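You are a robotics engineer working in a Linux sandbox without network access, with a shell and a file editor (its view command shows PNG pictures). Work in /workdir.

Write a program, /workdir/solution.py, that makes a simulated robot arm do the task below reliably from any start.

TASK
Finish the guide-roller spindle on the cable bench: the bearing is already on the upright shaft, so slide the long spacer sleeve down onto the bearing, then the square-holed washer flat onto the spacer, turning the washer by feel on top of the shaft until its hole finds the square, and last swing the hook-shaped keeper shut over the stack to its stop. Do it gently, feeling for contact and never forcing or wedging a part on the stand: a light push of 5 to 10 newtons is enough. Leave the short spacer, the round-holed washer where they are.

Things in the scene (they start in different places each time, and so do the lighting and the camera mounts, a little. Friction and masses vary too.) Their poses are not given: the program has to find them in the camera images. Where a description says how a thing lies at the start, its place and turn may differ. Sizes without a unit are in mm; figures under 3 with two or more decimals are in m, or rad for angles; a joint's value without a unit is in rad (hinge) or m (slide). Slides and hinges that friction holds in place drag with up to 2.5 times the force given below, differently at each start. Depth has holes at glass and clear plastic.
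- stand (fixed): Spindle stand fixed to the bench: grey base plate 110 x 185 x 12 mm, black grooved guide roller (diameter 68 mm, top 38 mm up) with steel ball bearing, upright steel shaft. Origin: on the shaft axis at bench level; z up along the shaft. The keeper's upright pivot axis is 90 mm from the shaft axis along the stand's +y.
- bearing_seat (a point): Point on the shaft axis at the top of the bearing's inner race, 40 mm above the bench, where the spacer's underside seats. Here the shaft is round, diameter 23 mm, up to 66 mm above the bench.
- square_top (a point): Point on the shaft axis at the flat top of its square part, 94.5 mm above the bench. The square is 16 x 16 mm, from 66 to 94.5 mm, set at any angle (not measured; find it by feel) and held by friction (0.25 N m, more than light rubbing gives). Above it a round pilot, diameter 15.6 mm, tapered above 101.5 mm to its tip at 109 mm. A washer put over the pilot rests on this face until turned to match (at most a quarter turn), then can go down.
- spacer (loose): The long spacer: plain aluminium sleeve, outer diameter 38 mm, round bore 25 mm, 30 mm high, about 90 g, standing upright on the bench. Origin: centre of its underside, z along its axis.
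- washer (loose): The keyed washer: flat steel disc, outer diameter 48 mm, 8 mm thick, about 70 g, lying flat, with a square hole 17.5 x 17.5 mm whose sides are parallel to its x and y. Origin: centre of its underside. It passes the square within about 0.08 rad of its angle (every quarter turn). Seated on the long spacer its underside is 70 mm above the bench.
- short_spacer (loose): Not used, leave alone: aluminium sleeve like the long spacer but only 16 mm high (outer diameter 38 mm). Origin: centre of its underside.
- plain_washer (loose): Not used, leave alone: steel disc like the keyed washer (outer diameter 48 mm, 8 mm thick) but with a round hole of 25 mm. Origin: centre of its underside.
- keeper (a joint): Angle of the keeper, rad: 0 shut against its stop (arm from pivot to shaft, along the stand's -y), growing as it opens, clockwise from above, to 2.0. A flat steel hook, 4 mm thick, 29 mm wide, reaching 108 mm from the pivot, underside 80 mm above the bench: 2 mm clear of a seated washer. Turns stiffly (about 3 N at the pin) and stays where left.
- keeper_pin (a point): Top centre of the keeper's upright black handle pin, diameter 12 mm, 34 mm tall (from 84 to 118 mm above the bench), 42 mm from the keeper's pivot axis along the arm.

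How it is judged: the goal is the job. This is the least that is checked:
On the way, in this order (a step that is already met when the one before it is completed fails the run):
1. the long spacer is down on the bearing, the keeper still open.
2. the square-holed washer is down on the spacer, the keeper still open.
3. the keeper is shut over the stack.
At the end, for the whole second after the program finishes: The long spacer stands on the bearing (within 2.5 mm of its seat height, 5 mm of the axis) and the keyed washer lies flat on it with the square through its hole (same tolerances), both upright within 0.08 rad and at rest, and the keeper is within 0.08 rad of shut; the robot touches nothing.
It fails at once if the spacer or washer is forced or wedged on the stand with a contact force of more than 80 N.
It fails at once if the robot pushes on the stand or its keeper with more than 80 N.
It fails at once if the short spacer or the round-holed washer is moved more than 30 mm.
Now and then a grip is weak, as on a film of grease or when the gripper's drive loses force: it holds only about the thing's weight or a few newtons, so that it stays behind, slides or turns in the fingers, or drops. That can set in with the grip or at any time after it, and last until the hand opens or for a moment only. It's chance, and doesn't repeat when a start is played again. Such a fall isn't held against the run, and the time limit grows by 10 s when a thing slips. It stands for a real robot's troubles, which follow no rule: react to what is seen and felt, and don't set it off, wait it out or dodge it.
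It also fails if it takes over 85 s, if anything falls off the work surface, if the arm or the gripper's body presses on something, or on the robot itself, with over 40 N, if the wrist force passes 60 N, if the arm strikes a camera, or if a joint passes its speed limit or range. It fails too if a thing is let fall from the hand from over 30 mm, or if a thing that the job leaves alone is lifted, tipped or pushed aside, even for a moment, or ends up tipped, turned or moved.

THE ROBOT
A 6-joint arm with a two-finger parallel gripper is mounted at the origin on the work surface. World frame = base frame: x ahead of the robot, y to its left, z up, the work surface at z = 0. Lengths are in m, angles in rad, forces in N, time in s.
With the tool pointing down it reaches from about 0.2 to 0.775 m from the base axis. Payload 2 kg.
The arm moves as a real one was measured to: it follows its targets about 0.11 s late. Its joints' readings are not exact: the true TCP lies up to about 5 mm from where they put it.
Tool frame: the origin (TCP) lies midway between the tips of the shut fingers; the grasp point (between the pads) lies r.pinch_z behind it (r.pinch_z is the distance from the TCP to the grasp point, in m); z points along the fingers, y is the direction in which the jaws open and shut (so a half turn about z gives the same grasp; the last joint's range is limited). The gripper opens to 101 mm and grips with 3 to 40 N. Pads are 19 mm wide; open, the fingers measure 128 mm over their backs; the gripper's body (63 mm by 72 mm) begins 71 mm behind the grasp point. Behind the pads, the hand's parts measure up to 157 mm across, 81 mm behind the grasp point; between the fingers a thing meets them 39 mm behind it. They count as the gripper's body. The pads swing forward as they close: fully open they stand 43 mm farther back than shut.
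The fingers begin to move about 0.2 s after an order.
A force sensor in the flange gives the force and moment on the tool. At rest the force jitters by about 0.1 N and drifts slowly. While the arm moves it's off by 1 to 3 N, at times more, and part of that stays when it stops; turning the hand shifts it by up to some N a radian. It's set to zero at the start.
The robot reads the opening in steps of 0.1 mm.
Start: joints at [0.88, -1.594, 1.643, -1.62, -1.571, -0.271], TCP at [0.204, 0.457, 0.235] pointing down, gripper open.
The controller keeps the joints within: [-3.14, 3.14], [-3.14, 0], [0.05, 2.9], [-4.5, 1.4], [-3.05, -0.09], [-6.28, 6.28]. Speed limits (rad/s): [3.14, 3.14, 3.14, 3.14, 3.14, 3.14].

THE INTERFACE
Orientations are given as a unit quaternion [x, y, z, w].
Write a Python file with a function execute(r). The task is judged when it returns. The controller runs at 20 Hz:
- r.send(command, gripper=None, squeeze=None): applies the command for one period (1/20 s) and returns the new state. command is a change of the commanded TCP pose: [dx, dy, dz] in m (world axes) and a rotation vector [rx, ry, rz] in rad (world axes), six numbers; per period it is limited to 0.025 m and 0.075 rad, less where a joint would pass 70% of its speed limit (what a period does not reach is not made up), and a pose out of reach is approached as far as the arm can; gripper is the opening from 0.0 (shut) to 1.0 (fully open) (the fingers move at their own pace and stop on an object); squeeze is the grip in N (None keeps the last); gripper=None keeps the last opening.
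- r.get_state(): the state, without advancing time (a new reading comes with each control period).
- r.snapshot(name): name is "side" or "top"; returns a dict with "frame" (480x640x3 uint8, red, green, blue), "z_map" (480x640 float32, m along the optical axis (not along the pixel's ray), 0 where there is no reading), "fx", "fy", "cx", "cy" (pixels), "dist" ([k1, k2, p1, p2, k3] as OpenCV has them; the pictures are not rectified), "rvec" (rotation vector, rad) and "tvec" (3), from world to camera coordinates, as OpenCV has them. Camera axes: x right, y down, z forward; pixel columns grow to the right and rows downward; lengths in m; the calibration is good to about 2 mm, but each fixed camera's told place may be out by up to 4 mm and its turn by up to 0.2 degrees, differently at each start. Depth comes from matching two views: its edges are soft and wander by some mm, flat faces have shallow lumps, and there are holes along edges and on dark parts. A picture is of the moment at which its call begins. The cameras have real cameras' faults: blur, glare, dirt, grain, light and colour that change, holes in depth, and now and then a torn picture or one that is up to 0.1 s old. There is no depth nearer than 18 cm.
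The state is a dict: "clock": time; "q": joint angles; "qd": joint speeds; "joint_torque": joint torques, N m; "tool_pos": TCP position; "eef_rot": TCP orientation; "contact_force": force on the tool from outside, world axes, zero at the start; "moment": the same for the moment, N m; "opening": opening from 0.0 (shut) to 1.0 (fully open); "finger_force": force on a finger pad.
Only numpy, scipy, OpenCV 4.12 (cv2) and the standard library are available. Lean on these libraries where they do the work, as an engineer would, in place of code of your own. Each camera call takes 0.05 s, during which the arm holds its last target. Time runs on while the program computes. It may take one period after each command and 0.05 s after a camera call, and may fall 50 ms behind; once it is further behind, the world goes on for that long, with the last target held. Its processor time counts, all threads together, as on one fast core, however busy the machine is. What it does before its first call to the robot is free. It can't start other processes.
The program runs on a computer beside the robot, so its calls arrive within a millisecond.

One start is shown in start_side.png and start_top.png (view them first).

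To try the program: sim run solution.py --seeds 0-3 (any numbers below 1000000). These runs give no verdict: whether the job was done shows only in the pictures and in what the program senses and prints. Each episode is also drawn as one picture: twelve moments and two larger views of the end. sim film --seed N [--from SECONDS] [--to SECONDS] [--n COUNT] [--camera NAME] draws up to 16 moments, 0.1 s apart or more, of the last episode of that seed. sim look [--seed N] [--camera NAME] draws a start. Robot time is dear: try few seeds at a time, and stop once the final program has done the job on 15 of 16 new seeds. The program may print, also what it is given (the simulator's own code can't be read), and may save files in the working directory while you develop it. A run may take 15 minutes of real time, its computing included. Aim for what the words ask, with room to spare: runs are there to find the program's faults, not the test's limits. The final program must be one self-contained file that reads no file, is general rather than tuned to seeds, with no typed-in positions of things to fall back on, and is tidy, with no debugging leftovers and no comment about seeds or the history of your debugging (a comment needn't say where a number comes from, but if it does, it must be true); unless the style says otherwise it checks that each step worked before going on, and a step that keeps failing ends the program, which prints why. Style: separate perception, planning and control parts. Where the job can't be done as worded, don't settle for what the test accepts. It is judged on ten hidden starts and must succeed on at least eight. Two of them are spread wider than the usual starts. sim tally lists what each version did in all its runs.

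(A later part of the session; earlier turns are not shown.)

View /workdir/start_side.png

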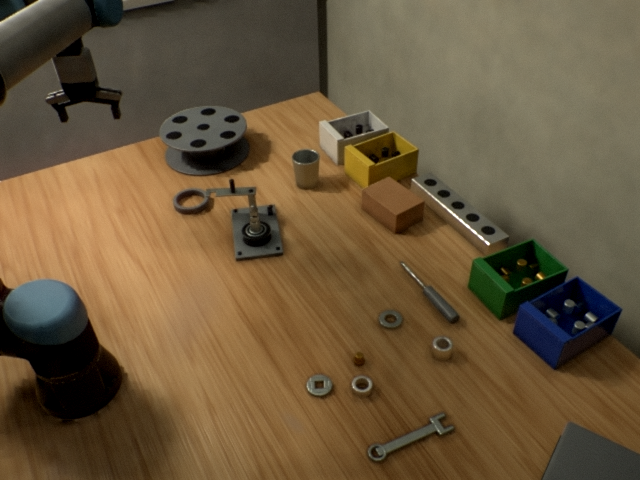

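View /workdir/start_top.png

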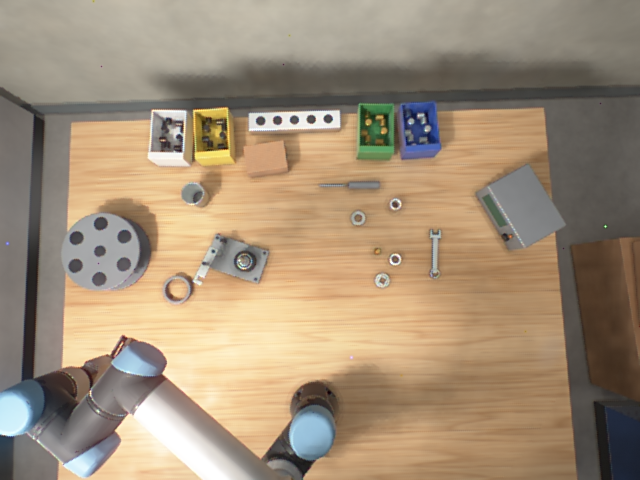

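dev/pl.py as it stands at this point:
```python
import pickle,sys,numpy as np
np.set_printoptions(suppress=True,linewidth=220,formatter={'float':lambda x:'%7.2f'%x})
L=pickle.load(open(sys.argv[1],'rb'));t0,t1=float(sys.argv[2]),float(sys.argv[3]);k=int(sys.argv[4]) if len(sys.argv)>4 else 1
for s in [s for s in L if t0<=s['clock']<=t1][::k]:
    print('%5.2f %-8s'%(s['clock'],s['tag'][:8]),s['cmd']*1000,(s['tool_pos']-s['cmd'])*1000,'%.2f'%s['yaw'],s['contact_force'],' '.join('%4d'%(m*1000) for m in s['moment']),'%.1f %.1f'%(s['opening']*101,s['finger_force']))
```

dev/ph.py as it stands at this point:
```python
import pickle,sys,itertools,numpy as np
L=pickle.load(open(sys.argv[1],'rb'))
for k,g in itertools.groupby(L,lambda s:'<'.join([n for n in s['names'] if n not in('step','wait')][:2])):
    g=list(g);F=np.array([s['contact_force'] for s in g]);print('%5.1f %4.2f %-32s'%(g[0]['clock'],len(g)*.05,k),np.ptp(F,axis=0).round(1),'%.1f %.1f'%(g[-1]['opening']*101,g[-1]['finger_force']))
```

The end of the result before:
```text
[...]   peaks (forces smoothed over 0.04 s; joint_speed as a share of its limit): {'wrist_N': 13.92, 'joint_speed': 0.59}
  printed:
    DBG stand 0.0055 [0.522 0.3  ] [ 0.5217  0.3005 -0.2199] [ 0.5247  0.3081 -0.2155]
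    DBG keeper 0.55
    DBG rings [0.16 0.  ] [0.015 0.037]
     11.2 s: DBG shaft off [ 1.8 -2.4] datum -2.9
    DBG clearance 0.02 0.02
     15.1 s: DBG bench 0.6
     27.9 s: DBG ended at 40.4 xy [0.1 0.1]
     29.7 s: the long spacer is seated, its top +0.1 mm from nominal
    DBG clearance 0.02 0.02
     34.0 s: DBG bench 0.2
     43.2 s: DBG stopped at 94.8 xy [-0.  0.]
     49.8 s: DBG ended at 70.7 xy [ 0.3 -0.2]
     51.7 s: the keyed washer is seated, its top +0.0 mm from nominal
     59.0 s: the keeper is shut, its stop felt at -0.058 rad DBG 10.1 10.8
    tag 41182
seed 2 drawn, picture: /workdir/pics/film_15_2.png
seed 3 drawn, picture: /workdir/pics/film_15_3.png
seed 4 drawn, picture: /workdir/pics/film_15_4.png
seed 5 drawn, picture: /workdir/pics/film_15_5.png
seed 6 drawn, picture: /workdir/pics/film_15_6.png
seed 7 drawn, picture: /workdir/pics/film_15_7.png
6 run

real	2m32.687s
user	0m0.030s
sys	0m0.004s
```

```bash
cd /workdir; python3 dev/pl.py data/log38654.pkl 18.0 19.6 1; echo; python3 dev/pl.py data/log41691.pkl 26.2 29 3; echo; python3 dev/pl.py data/log59602.pkl 38.8 44 3; python3 dev/ph.py data/log38654.pkl | sed -n 22,45p; sim film --seed 4 --from 18 --to 21 --n 8 --camera side
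```

```bash
cd /workdir; cat dev/p4_job.py; ls pics data
```

View /workdir/pics/film_15_4.png

```text
18.02 move     [ 525.14 -385.75   13.18] [   0.12   -0.12    8.32] -0.79 [   0.74    3.59    0.71]   99   -2  -11 51.9 0.0
18.07 move     [ 525.14 -385.75    9.36] [   0.09   -0.07    8.13] -0.79 [   0.23    4.13    0.50]  144    4  -19 51.9 0.0
18.12 move     [ 525.14 -385.75    7.55] [   0.02   -0.01    5.92] -0.79 [   2.75    3.97    0.70]  137  -47  -17 51.9 0.0
18.17 close_ja [ 525.14 -385.75    7.55] [  -0.05    0.07    2.75] -0.79 [   0.73    3.29   -0.47]  115   -6  -30 51.9 0.0
18.22 close_ja [ 525.14 -385.75    7.55] [  -0.13    0.12    0.95] -0.79 [  -0.07    2.75   -0.88]  115    6  -27 51.9 0.0
18.27 close_ja [ 525.14 -385.75    7.55] [  -0.11    0.11    0.25] -0.79 [   0.03    2.95   -0.33]  120    0  -22 51.9 0.0
18.32 close_ja [ 525.14 -385.75    7.55] [  -0.06    0.09    0.05] -0.79 [   0.16    3.12   -0.19]  107  -21   -8 51.9 0.0
18.37 close_ja [ 525.14 -385.75    7.55] [  -0.02    0.04    0.02] -0.79 [   0.52    2.86   -0.32]  106  -25  -19 46.9 0.0
18.42 close_ja [ 525.14 -385.75    7.55] [  -0.01   -0.00    0.02] -0.79 [   0.48    2.99   -0.12]   96  -30   -9 40.6 0.0
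18.47 close_ja [ 525.14 -385.75    7.55] [   0.09   -0.08    0.15] -0.79 [   1.01    2.41    1.80] -177 -279  -24 35.7 19.5
18.52 close_ja [ 525.14 -385.75    7.55] [   0.15   -0.14    0.27] -0.79 [   0.23    3.15    2.33]   98  -58  -10 35.7 20.6
18.57 close_ja [ 525.14 -385.75    7.55] [   0.15   -0.13    0.26] -0.79 [   0.33    3.17    2.09]  121  -53  -23 35.7 20.6
18.62 move     [ 525.14 -385.75    9.55] [   0.10   -0.11   -1.71] -0.79 [   0.35    3.18   -0.12]   61  -65  -23 35.7 20.3
18.67 move     [ 525.14 -385.75   13.55] [  -0.08    0.10   -5.18] -0.79 [  -0.54    4.07   -1.52]  114   10  -27 36.1 10.8
18.72 move     [ 525.14 -385.75   19.55] [  -0.21    0.22   -9.10] -0.79 [  -0.26    4.19   -2.31]  177   -3  -34 36.2 8.1
18.77 move     [ 525.14 -385.75   27.55] [  -0.24    0.25  -13.10] -0.79 [  -0.03    3.99   -1.34]  113    3  -29 36.2 6.7
18.82 move     [ 525.14 -385.75   37.55] [  -0.23    0.24  -17.13] -0.79 [  -0.18    4.39   -2.92]  161  -14  -23 36.1 6.5
18.87 move     [ 525.14 -385.75   47.55] [  -0.19    0.22  -19.23] -0.79 [   0.03    3.66   -0.35]  151    4  -20 29.6 0.0
18.92 set_jaws [ 525.14 -385.75   47.55] [   0.00    0.01  -10.22] -0.79 [  -0.84    3.87    0.74]  151   30  -31 19.7 0.0
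18.97 set_jaws [ 525.14 -385.75   47.55] [   0.39   -0.39   -3.72] -0.79 [   0.43    3.16    2.06]  117  -22  -25 9.5 0.0
19.02 set_jaws [ 525.14 -385.75   47.55] [   0.36   -0.37   -1.03] -0.79 [   0.38    3.47    0.26]  135  -18  -17 0.8 0.0
19.07 set_jaws [ 525.14 -385.75   47.55] [   0.21   -0.19   -0.23] -0.79 [  -0.02    3.59   -0.03]  127   -1  -26 0.0 0.0
19.12 set_jaws [ 525.14 -385.75   47.55] [   0.11   -0.09   -0.02] -0.79 [  -0.55    3.35   -0.95]  129   10  -19 5.1 0.0
19.17 set_jaws [ 525.14 -385.75   47.55] [   0.05   -0.01    0.00] -0.79 [  -0.00    3.58   -0.60]  126   -2  -24 11.4 0.0
19.22 set_jaws [ 525.14 -385.75   47.55] [   0.04   -0.04    0.03] -0.79 [  -0.02    3.43   -0.52]  141    3  -29 17.8 0.0
19.27 set_jaws [ 525.14 -385.75   47.55] [   0.01   -0.02    0.02] -0.79 [  -0.01    3.38   -0.53]  136  -13  -27 24.2 0.0
19.32 set_jaws [ 525.14 -385.75   47.55] [   0.01    0.00    0.01] -0.79 [   0.09    3.67   -0.67]  138   -3  -22 30.5 0.0
19.37 set_jaws [ 525.14 -385.75   47.55] [   0.01   -0.00    0.01] -0.79 [   0.14    3.66   -0.57]  137   -5  -17 36.9 0.0
19.42 set_jaws [ 525.14 -385.75   47.55] [  -0.01    0.00    0.01] -0.79 [  -0.19    3.71   -0.68]  131    0  -26 43.2 0.0
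19.47 set_jaws [ 525.14 -385.75   47.55] [   0.01   -0.01    0.02] -0.79 [  -0.13    3.61   -0.49]  134   -6  -25 49.5 0.0
19.52 set_jaws [ 525.14 -385.75   47.55] [   0.01    0.00    0.02] -0.79 [   0.12    3.72   -0.72]  131   -2  -27 51.9 0.0
19.57 move     [ 525.14 -385.75   49.55] [  -0.02    0.03   -1.94] -0.79 [  -0.12    3.75   -1.02]  140  -14  -24 51.9 0.0

26.21 slide_do [ 612.33  219.94   51.02] [  -0.10   -0.00    1.69] -0.00 [   0.19   -0.38   -0.20]  -27  -11   30 36.0 15.2
26.36 slide_do [ 612.33  219.94   49.07] [  -0.08   -0.03    0.97] -0.00 [   0.77    0.31   -0.88]   -7  -14    5 36.0 15.2
26.51 slide_do [ 612.33  219.94   48.62] [  -0.10   -0.03    0.19] -0.00 [   0.71   -0.02   -0.55]   -4  -34    7 36.0 15.2
26.66 slide_do [ 612.33  219.94   48.17] [  -0.08   -0.02    0.19] -0.00 [   0.88   -0.01   -0.52]    1  -44   13 36.0 15.2
26.81 slide_do [ 612.33  219.94   47.72] [  -0.07   -0.01    0.19] -0.00 [  -0.11    0.45    0.88]   56   87   -6 36.0 15.4
26.96 slide_do [ 612.31  219.96   47.50] [   0.08    0.02    0.20] -0.00 [   0.17    0.38    2.58]   27  145   -7 36.0 15.6
27.11 slide_do [ 612.28  219.97   47.42] [   0.12   -0.00    0.24] -0.00 [   0.52    0.11    2.53]    4  116   -2 36.0 15.7
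27.26 slide_do [ 612.26  219.97   47.35] [   0.10    0.01    0.22] -0.00 [   0.31   -0.19    2.63]    0   91    0 36.0 15.7
27.41 slide_do [ 612.25  219.98   47.27] [   0.12    0.02    0.24] -0.00 [   0.55   -0.01    2.60]    2   71    1 36.0 15.8
27.56 slide_do [ 612.24  219.98   47.19] [   0.14    0.00    0.26] -0.00 [   0.32   -0.03    2.69]   10   41    1 36.0 15.8
27.71 slide_do [ 612.24  219.98   47.11] [   0.14   -0.01    0.25] -0.00 [   0.30    0.03    2.32]    3   25    7 36.0 15.8
27.86 slide_do [ 612.24  219.98   47.03] [   0.15   -0.00    0.25] -0.00 [   0.45   -0.24    2.38]   -1   36   14 36.0 15.9
28.01 slide_do [ 612.24  219.98   46.95] [   0.14    0.01    0.25] -0.00 [   0.32   -0.29    2.41]    9   26   18 36.0 15.9
28.16 slide_do [ 612.24  219.99   46.87] [   0.13    0.00    0.25] -0.00 [   0.11   -0.00    2.23]   16   22   -1 36.0 16.0
28.31 slide_do [ 612.24  219.99   46.79] [   0.14    0.00    0.26] -0.00 [   0.57   -0.16    2.00]   11    6    0 36.0 16.0
28.46 slide_do [ 612.24  219.99   46.70] [   0.15    0.01    0.28] -0.00 [   0.38   -0.21    2.21]    4   20   13 36.0 16.1
28.61 slide_do [ 612.24  219.99   46.62] [   0.16    0.00    0.26] -0.00 [   0.30   -0.12    2.54]   18   47    0 36.0 16.1
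28.76 set_jaws [ 612.23  219.99   46.59] [   0.16    0.02    0.24] -0.00 [   0.14    0.04    2.60]   18   44    7 36.0 16.1
28.91 set_jaws [ 612.23  219.99   46.59] [   0.03    0.00    0.07] -0.00 [  -0.09    0.12    0.46]   14   43   -7 41.0 0.0

38.83 slide_do [ 628.49   17.96   85.32] [   0.23   -0.04    0.42] 1.12 [  -6.35   -1.39    4.14]   -3  341  -36 46.2 16.9
38.98 turn_unt [ 628.46   17.96   85.28] [   0.24   -0.05    0.43] 1.10 [  -6.25   -1.18    4.49]   -7  312  -29 46.2 16.9
39.12 turn_unt [ 628.45   17.96   85.24] [   0.27   -0.05    0.45] 1.03 [  -6.59   -0.14    4.99]   -9  175    2 46.2 16.9
39.27 turn_unt [ 628.45   17.96   85.21] [   0.30   -0.06    0.50] 0.97 [  -6.20    0.01    5.27]   -6  155   -9 46.2 16.8
39.42 turn_unt [ 628.45   17.96   85.19] [   0.31   -0.08    0.52] 0.90 [  -6.15   -0.29    4.61]   -5  191  -21 46.2 16.7
39.58 turn_unt [ 628.45   17.96   85.18] [   0.32   -0.04    0.50] 0.84 [  -5.20   -0.36    5.14]  -26  177  -55 46.2 16.7
39.73 turn_unt [ 628.45   17.96   85.16] [   0.34   -0.06    0.53] 0.77 [  -4.60   -0.19    4.40]   -3  153  -47 46.2 16.7
39.88 turn_unt [ 628.45   17.96   85.13] [   0.34   -0.06    0.54] 0.70 [  -4.75    0.14    5.03]   -4  135  -35 46.2 16.6
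40.02 turn_unt [ 628.45   17.96   85.12] [   0.33   -0.06    0.54] 0.64 [  -3.98   -0.31    5.41]  -15  148  -54 46.2 16.6
40.17 turn_unt [ 628.45   17.96   85.12] [   0.33   -0.06    0.53] 0.57 [  -4.10    0.62    6.40]    6  115  -29 46.2 16.6
40.33 turn_unt [ 628.45   17.96   85.12] [   0.32   -0.08    0.53] 0.51 [  -4.04    0.09    5.34]  -12  101  -51 46.2 16.6
40.48 turn_unt [ 628.45   17.96   85.10] [   0.33   -0.06    0.53] 0.44 [  -3.49    0.48    5.00]    8  111  -33 46.2 16.6
40.62 turn_unt [ 628.45   17.96   85.08] [   0.30   -0.07    0.48] 0.37 [  -2.26    0.97    5.11]    4   80  -28 46.2 16.6
40.77 turn_unt [ 628.46   17.97   85.06] [   0.26   -0.06    0.45] 0.31 [  -2.26   -0.29    2.43]   29   96  -39 46.2 16.5
40.92 tare     [ 628.46   17.97   86.06] [  -0.00    0.01   -0.22] 0.31 [  -2.65    0.54   -0.99]   22   90  -59 46.2 16.2
41.08 tare     [ 628.46   17.97   86.06] [  -0.08    0.03   -0.11] 0.31 [  -2.41    0.38   -1.09]   25   86  -52 46.2 16.1
41.23 slide_do [ 628.46   17.97   85.76] [  -0.06    0.02    0.15] 0.31 [  -2.25   -0.06   -0.84]   16   70  -47 46.2 16.1
41.38 slide_do [ 628.46   17.97   85.31] [  -0.03   -0.00    0.30] 0.31 [  -2.44    0.00    0.91]   30  188  -55 46.2 16.3
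41.52 slide_do [ 628.44   17.97   85.21] [   0.05   -0.00    0.17] 0.31 [  -3.12    0.11    2.15]   58  282  -65 46.2 16.4
41.67 slide_do [ 628.40   17.97   85.13] [   0.07    0.00    0.23] 0.31 [  -3.21    0.05    2.20]   46  268  -65 46.2 16.4
41.83 slide_do [ 628.37   17.98   85.05] [   0.10    0.00    0.25] 0.31 [  -3.17    0.00    2.60]   52  256  -60 46.2 16.4
41.98 slide_do [ 628.34   17.98   84.99] [   0.13   -0.02    0.29] 0.31 [  -3.05    0.41    2.79]   46  267  -63 46.2 16.4
42.12 slide_do [ 628.31   17.99   84.93] [   0.14   -0.02    0.30] 0.31 [  -3.35    0.22    3.17]   62  242  -58 46.2 16.4
42.27 slide_do [ 628.29   17.99   84.88] [   0.17   -0.03    0.35] 0.31 [  -3.20    0.25    3.22]   55  233  -60 46.2 16.5
42.42 slide_do [ 628.26   18.00   84.83] [   0.18   -0.03    0.35] 0.31 [  -3.05    0.60    3.40]   54  225  -55 46.2 16.5
42.58 slide_do [ 628.24   18.00   84.79] [   0.20   -0.03    0.37] 0.31 [  -2.91    0.32    3.52]   51  209  -63 46.2 16.5
42.73 slide_do [ 628.25   17.99   84.73] [   0.22   -0.08    0.35] 0.31 [  -1.33   -0.33    1.99] -116 -173  -66 46.2 16.4
42.88 slide_do [ 628.30   17.97   84.65] [   0.21   -0.07    0.36] 0.31 [  -1.80   -0.22    2.47]  -83  -81  -69 46.2 16.4
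43.02 slide_do [ 628.37   17.96   84.59] [   0.18    0.02    0.21] 0.31 [  -0.14    0.27    0.29]  126 -602  -88 46.2 16.2
43.17 slide_do [ 628.53   17.99   84.31] [   0.10    0.03    0.34] 0.31 [  -0.46    0.60    0.32]  129 -403  -89 46.2 16.2
43.33 slide_do [ 628.63   18.01   83.59] [   0.08    0.02    0.64] 0.31 [  -1.00    0.44    1.19]  113 -211 -101 46.2 16.2
43.48 slide_do [ 628.69   18.03   83.90] [   0.03    0.02    0.06] 0.31 [  -0.70    0.14    0.63]   62 -193 -103 46.2 16.2
43.62 slide_do [ 628.73   18.04   83.73] [   0.03    0.02    0.16] 0.31 [  -1.41    0.44    1.32]   70   12 -103 46.2 16.3
43.77 set_jaws [ 628.73   18.04   83.69] [   0.04    0.02    0.10] 0.30 [  -1.43    0.43    1.41]   58   17  -99 46.2 16.3
43.92 set_jaws [ 628.73   18.04   83.69] [  -0.01    0.03    0.02] 0.30 [  -1.53    0.40    0.92]    2   48  -31 51.2 0.0
 15.7 0.20 move<fetch                       [2.  1.1 0.5] 51.9 0.0
 15.9 0.45 close_jaws<fetch                 [1.3 1.6 2. ] 36.4 5.1
 16.3 0.35 set_jaws<fetch                   [0.3 0.6 1.3] 51.8 0.0
 16.7 1.50 move<fetch                       [5.2 5.7 3. ] 51.9 0.0
 18.2 0.45 close_jaws<fetch                 [1.1 0.9 3.2] 35.7 20.6
 18.6 0.30 move<travel                      [0.9 1.2 2.8] 29.6 0.0
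 18.9 0.65 set_jaws<recover                 [1.3 0.7 3. ] 51.9 0.0
 19.6 3.10 move<travel                      [5.5 5.1 4.6] 51.9 0.0
 22.7 0.25 travel<recover                   [0.7 1.6 0.8] 51.9 0.0
 23.5 0.05 set_jaws<fetch                   [0. 0. 0.] 51.9 0.0
 23.5 3.40 move<travel                      [6.1 4.7 4.3] 51.9 0.0
 26.9 0.25 travel<fetch                     [0.3 0.5 1.6] 51.9 0.0
 27.2 0.20 tare<touch_down                  [0.3 0.5 0.2] 51.9 0.0
 27.4 0.90 touch_down<fetch                 [1.7 0.9 4. ] 52.1 2.1
 28.3 0.20 move<fetch                       [1.  1.9 0.9] 51.9 0.0
 28.5 0.45 close_jaws<fetch                 [0.8 0.8 1.4] 37.0 5.4
 28.9 0.35 set_jaws<fetch                   [0.4 0.7 1.5] 51.8 0.0
 29.3 1.50 move<fetch                       [4.2 6.8 4. ] 51.9 0.0
 30.8 0.45 close_jaws<fetch                 [1.1 1.4 3. ] 36.1 19.3
 31.2 2.45 move<travel                      [5.2 5.7 4.3] 36.1 19.0
 33.7 0.25 travel<fetch                     [0.6 0.7 0.4] 36.1 19.0
 33.9 0.05 seat<retry                       [0. 0. 0.] 36.2 16.2
 34.0 0.20 tare<seat                        [0.1 0.4 0.2] 36.2 16.2
 34.2 6.80 slide_down<seat                  [2.2 2.1 7.2] 36.2 16.1
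picture: /workdir/pics/part_0_4.png
```

```text
# ----------------------------------------------------------------------------------- job

ATTEMPTS = 4


class Job:
    """The steps of the job, each with its own check."""

    def __init__(self, robot):
        self.robot = robot
        self.arm = Arm(robot)
        self.stand = self.keeper_angle = self.rings = self.obstacles = None  # as the cameras see them
        self.shaft = None  # the shaft's axis as the arm feels it
        self.datum = 0.0  # the arm's reading of bench level at the stand

    def run(self):
        self.attempt(self.survey)
        self.attempt(self.feel_shaft)
        self.fit(SPACER)
        self.fit(WASHER)
        self.attempt(self.shut_keeper)

    def report(self, text):
        print(f"{self.arm.state['clock']:5.1f} s: {text}")

    def attempt(self, step, retry=None):
        for _ in range(ATTEMPTS - 1):
            try:
                return step()
            except StepFailed as reason:
                self.report(f"{reason}; trying again")
                step = retry or step
        return step()

    def look(self):
        return [View([self.robot.snapshot(name) for _ in range(5)]) for name in ("top", "side")]

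    def survey(self):
        top, side = self.look()
        self.stand = find_stand(top, side)
        self.keeper_angle = find_keeper_angle(top, side, self.stand)
        self.rings = find_rings(top, side, self.stand)
        self.obstacles = find_obstacles(top)

    def feel_shaft(self):
        """Tie the arm's readings to the stand: pinch the shaft two ways, then touch its tip."""
        arm = self.arm
        arm.set_jaws(0.050, wait=False)
        guess = self.stand.axis if self.shaft is None else self.shaft
        arm.travel(pose(guess, SQUARE_TOP - 0.010, arm.target[3]))
        centred = arm.centre_jaws(SHAFT_DIAMETER)
        arm.set_jaws(0.046)
        arm.move(arm.target + [0, 0, 0, arm.unwinding * np.pi / 2])
        centred &= arm.centre_jaws(SHAFT_DIAMETER)
        self.shaft = arm.pose[:2]
        arm.set_jaws(0.030)
        if not centred:
            raise StepFailed("the fingers do not find the shaft")
        arm.move(arm.raised(SHAFT_TIP + 0.006))
        arm.set_jaws(0.001)
        tip = arm.touch_down(SHAFT_TIP - 0.008)
        if tip is None:
            raise StepFailed("the fingers do not find the shaft's tip")
        self.datum = tip - SHAFT_TIP
        self.report(f"DBG shaft off {np.round((self.shaft - self.stand.axis) * 1000, 1)} datum {self.datum * 1000:.1f}")

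    def fit(self, ring):
        def first_try():
            self.fetch(ring)
            self.seat(ring)

        def retry():
            self.recover(ring)
            self.seat(ring)

        self.attempt(first_try, retry)
        del self.rings[ring]

    def holding_at(self, ring, level):
        """TCP height that puts the held ring's underside at this level on the stand."""
        return self.datum + level + grasp_height(ring)

    def fetch(self, ring):
        """Pick the ring from the bench, centred in the fingers, and bring it over the shaft."""
        arm = self.arm
        opening = ring.diameter + 2 * GRASP_GAP
        yaws = plan_grasps(ring, self.rings[ring], self.obstacles, arm.target[3], arm.home[3])
        xy = self.rings[ring] + self.shaft - self.stand.axis
        touching = self.datum - fingertip_setback(opening)
        arm.set_jaws(opening, wait=False)
        arm.travel(pose(xy, touching + 0.0035, yaws[0]))
        bench = arm.touch_down(touching - 0.006)
        if bench is None:
            raise StepFailed(f"the fingers do not find the bench beside the {ring.name}")
        self.report(f"DBG bench {(bench - self.datum) * 1000:.1f}")
        z = bench + grasp_height(ring)
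        arm.move(arm.raised(z))
        for yaw in yaws[1:]:
            arm.close_jaws(LIGHT_GRIP)
            arm.set_jaws(opening)
            above = touching + SPACER.height + 0.010
            arm.move(arm.raised(above), pose(xy, above, yaw), pose(xy, z, yaw))
        arm.close_jaws(FIRM_GRIP)
        if not arm.holds(ring):
            raise StepFailed(f"the fingers missed the {ring.name}")
        arm.held = ring
        arm.travel(pose(self.shaft, self.holding_at(ring, SHAFT_TIP + 0.004), arm.target[3]))

    def recover(self, ring):
        """Get a fresh hold of the ring, wherever it is now."""
        arm = self.arm
        if np.linalg.norm(arm.pose[:2] - self.shaft) < 0.02:
            if arm.held and arm.pose[2] > self.holding_at(ring, PILOT_TOP):
                self.put_back(ring)
            elif self.regrasp_on_shaft(ring):
                return
        arm.set_jaws(ring.diameter + 2 * GRASP_GAP)
        arm.travel(pose(arm.home, arm.home[2], arm.target[3]))
        top, side = self.look()
        others = [xy for other, xy in self.rings.items() if other is not ring]
        places = ring_candidates(top, side, [ring], [self.stand.axis, *others])
        if not places:
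            if self.regrasp_on_shaft(ring):
                return
            raise StepFailed(f"the {ring.name} is nowhere to be found")
        self.rings[ring] = ring_place(top, side, ring, places[0])
        self.obstacles = find_obstacles(top)
        self.fetch(ring)

    def put_back(self, ring):
        """Stand the held ring on the bench where it came from."""
        arm = self.arm
        z = self.holding_at(ring, 0.0)
        arm.move(arm.raised(arm.target[2] + 0.003))
        arm.travel(pose(self.rings[ring] + self.shaft - self.stand.axis, z + 0.02, arm.target[3]))
        arm.tare()
        arm.slide_down(z - 0.0005, [z])

    def regrasp_on_shaft(self, ring):
        """Feel for the ring at each ledge of the shaft, from the top down, and grip it."""
        arm = self.arm
        for level in ledges(ring):
            arm.set_jaws(ring.diameter + 2 * GRASP_GAP)
            goal = pose(self.shaft, self.holding_at(ring, level), arm.target[3])
            if np.linalg.norm(arm.target[:2] - self.shaft) > 0.005:
                arm.travel(goal)
            else:
                arm.move(goal)
            arm.close_jaws(SLIDING_GRIP, ring.diameter - 0.008)
            if arm.holds(ring):
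                arm.held = ring
                arm.ease_off()
                return True
        return False

    def centre_on_shaft(self):
        """Lift the held ring off its ledge and find the middle of its play around the shaft."""
        arm = self.arm
        arm.ease_off()
        for angle in (np.pi / 2, 0):
            direction = heading(arm.target[3] + angle)
            ends = [arm.touch_sideways(sign * direction, 0.012) for sign in (1, -1)]
            if ends[0] is None or ends[1] is None:
                raise Slipped("the part is not felt around the shaft")
            arm.move(pose(np.mean(ends, axis=0), *arm.target[2:]))
            arm.tare()

    def seat(self, ring):
        """Take the held ring down the shaft, let go, and check its height."""
        arm = self.arm
        levels = [self.holding_at(ring, level) for level in ledges(ring)]
        last_yaw = arm.target[3] + arm.unwinding * (np.pi / 2 + 0.2)
        arm.step(squeeze=SLIDING_GRIP)
        arm.tare(settle=1)
        centrings = 0
        while arm.slide_down(levels[-1] - 0.002, levels) and arm.pose[2] > levels[-1] + 0.002:
            self.report(f"DBG stopped at {(arm.pose[2] - self.holding_at(ring, 0)) * 1000:.1f} xy {np.round((arm.pose[:2] - self.shaft) * 1000, 1)}")
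            if arm.pose[2] < levels[-1] + ring.height / 2 + 0.002:
                break  # it may hang low in the fingers and be seated already
            if ring is WASHER and arm.turn_until_drop(last_yaw):
                arm.ease_off()
                continue
            if centrings == 2:
                raise StepFailed(f"the {ring.name} does not go down the shaft")
            centrings += 1
            self.centre_on_shaft()
            last_yaw = arm.target[3] + arm.unwinding * (np.pi / 2 + 0.2)
        self.report(f"DBG ended at {(arm.pose[2] - self.holding_at(ring, 0)) * 1000:.1f} xy {np.round((arm.pose[:2] - self.shaft) * 1000, 1)}")
        self.check_seated(ring)

    def check_seated(self, ring):
        """Let go and lay the fingertips on the ring's top face to measure its height."""
        arm = self.arm
        opening = 0.028
        top = self.datum + ledges(ring)[-1] + ring.height
        arm.step((0, 0, 0.0002, 0))
        arm.set_jaws(ring.diameter + 0.008)
        arm.move(pose(self.shaft, top + 0.0025 - fingertip_setback(opening), arm.target[3]))
        arm.set_jaws(opening)
        felt = arm.touch_down(arm.target[2] - 0.005)
        if felt is None or abs(felt - top) > 0.0015 or abs(arm.opening - opening) > 0.002:
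            raise StepFailed(f"the {ring.name} is not on its seat")
        self.report(f"the {ring.name} is seated, its top {(felt - top) * 1000:+.1f} mm from nominal")

    def shut_keeper(self):
        """Push the pin along its arc until the force rises above the hinge's drag."""
        arm, stand = self.arm, Stand(self.shaft, self.stand.yaw)
        opening = 0.032
        z = self.datum + KEEPER_TOP + 0.010 - fingertip_setback(opening)
        angle = self.keeper_angle + (opening - PIN_DIAMETER) / 2 / PIN_ARM
        start = keeper_push_pose(stand, angle, opening, z)
        start[3] = arm.target[3] + wrapped(start[3] - arm.target[3], np.pi)
        arm.set_jaws(opening, wait=False)
        arm.travel(start)
        arm.tare(settle=0)
        drag, limit, force = [], 13.0, 0.0
        while force < limit and angle > -0.15:
            stride = np.clip((angle - 0.06) / 4, 0.004, min(0.04, 0.01 * (len(drag) + 1)))
            arm.step(keeper_push_pose(stand, angle - stride, opening, z) - keeper_push_pose(stand, angle, opening, z))
            angle -= stride
            force = arm.pad_force
            if angle > 0.15:
                drag.append(force)
            elif drag:
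                limit = min(limit, max(np.median(drag[-10:]) + 2.0, 5.0))
        arm.step(keeper_push_pose(stand, angle + 0.05, opening, z) - keeper_push_pose(stand, angle, opening, z))
        arm.wait(3)
        arm.move(arm.raised(TRAVEL_HEIGHT))
        arm.wait(3)
        self.keeper_angle = max(angle, 0.0)
        if force < limit or abs(angle) > 0.08:
            raise StepFailed(f"the keeper's stop was not felt where it should be ({angle:+.2f} rad)")
        self.report(f"the keeper is shut, its stop felt at {angle:+.3f} rad DBG {limit:.1f} {force:.1f}")


def execute(r):
    cv2.setNumThreads(1)
    job = Job(r)
    try:
        job.run()
    except StepFailed as reason:
        job.report(f"giving up: {reason}")
data:
log.pkl
log28641.pkl
log35172.pkl
log38654.pkl
log41182.pkl
log41691.pkl
log48680.pkl
log59602.pkl
log60123.pkl
s0.pkl
s1.pkl
s2.pkl
s3.pkl
s4.pkl
s5.pkl
v28641.pkl
v35172.pkl
v38654.pkl
v41182.pkl
v41691.pkl
v48680.pkl
v59602.pkl
v60123.pkl

pics:
a.png
b.png
c.png
d.png
e.png
film_15_2.png
film_15_3.png
film_15_4.png
film_15_5.png
film_15_6.png
film_15_7.png
film_7_1.png
film_9_0.png
film_9_1.png
part_0_4.png
```

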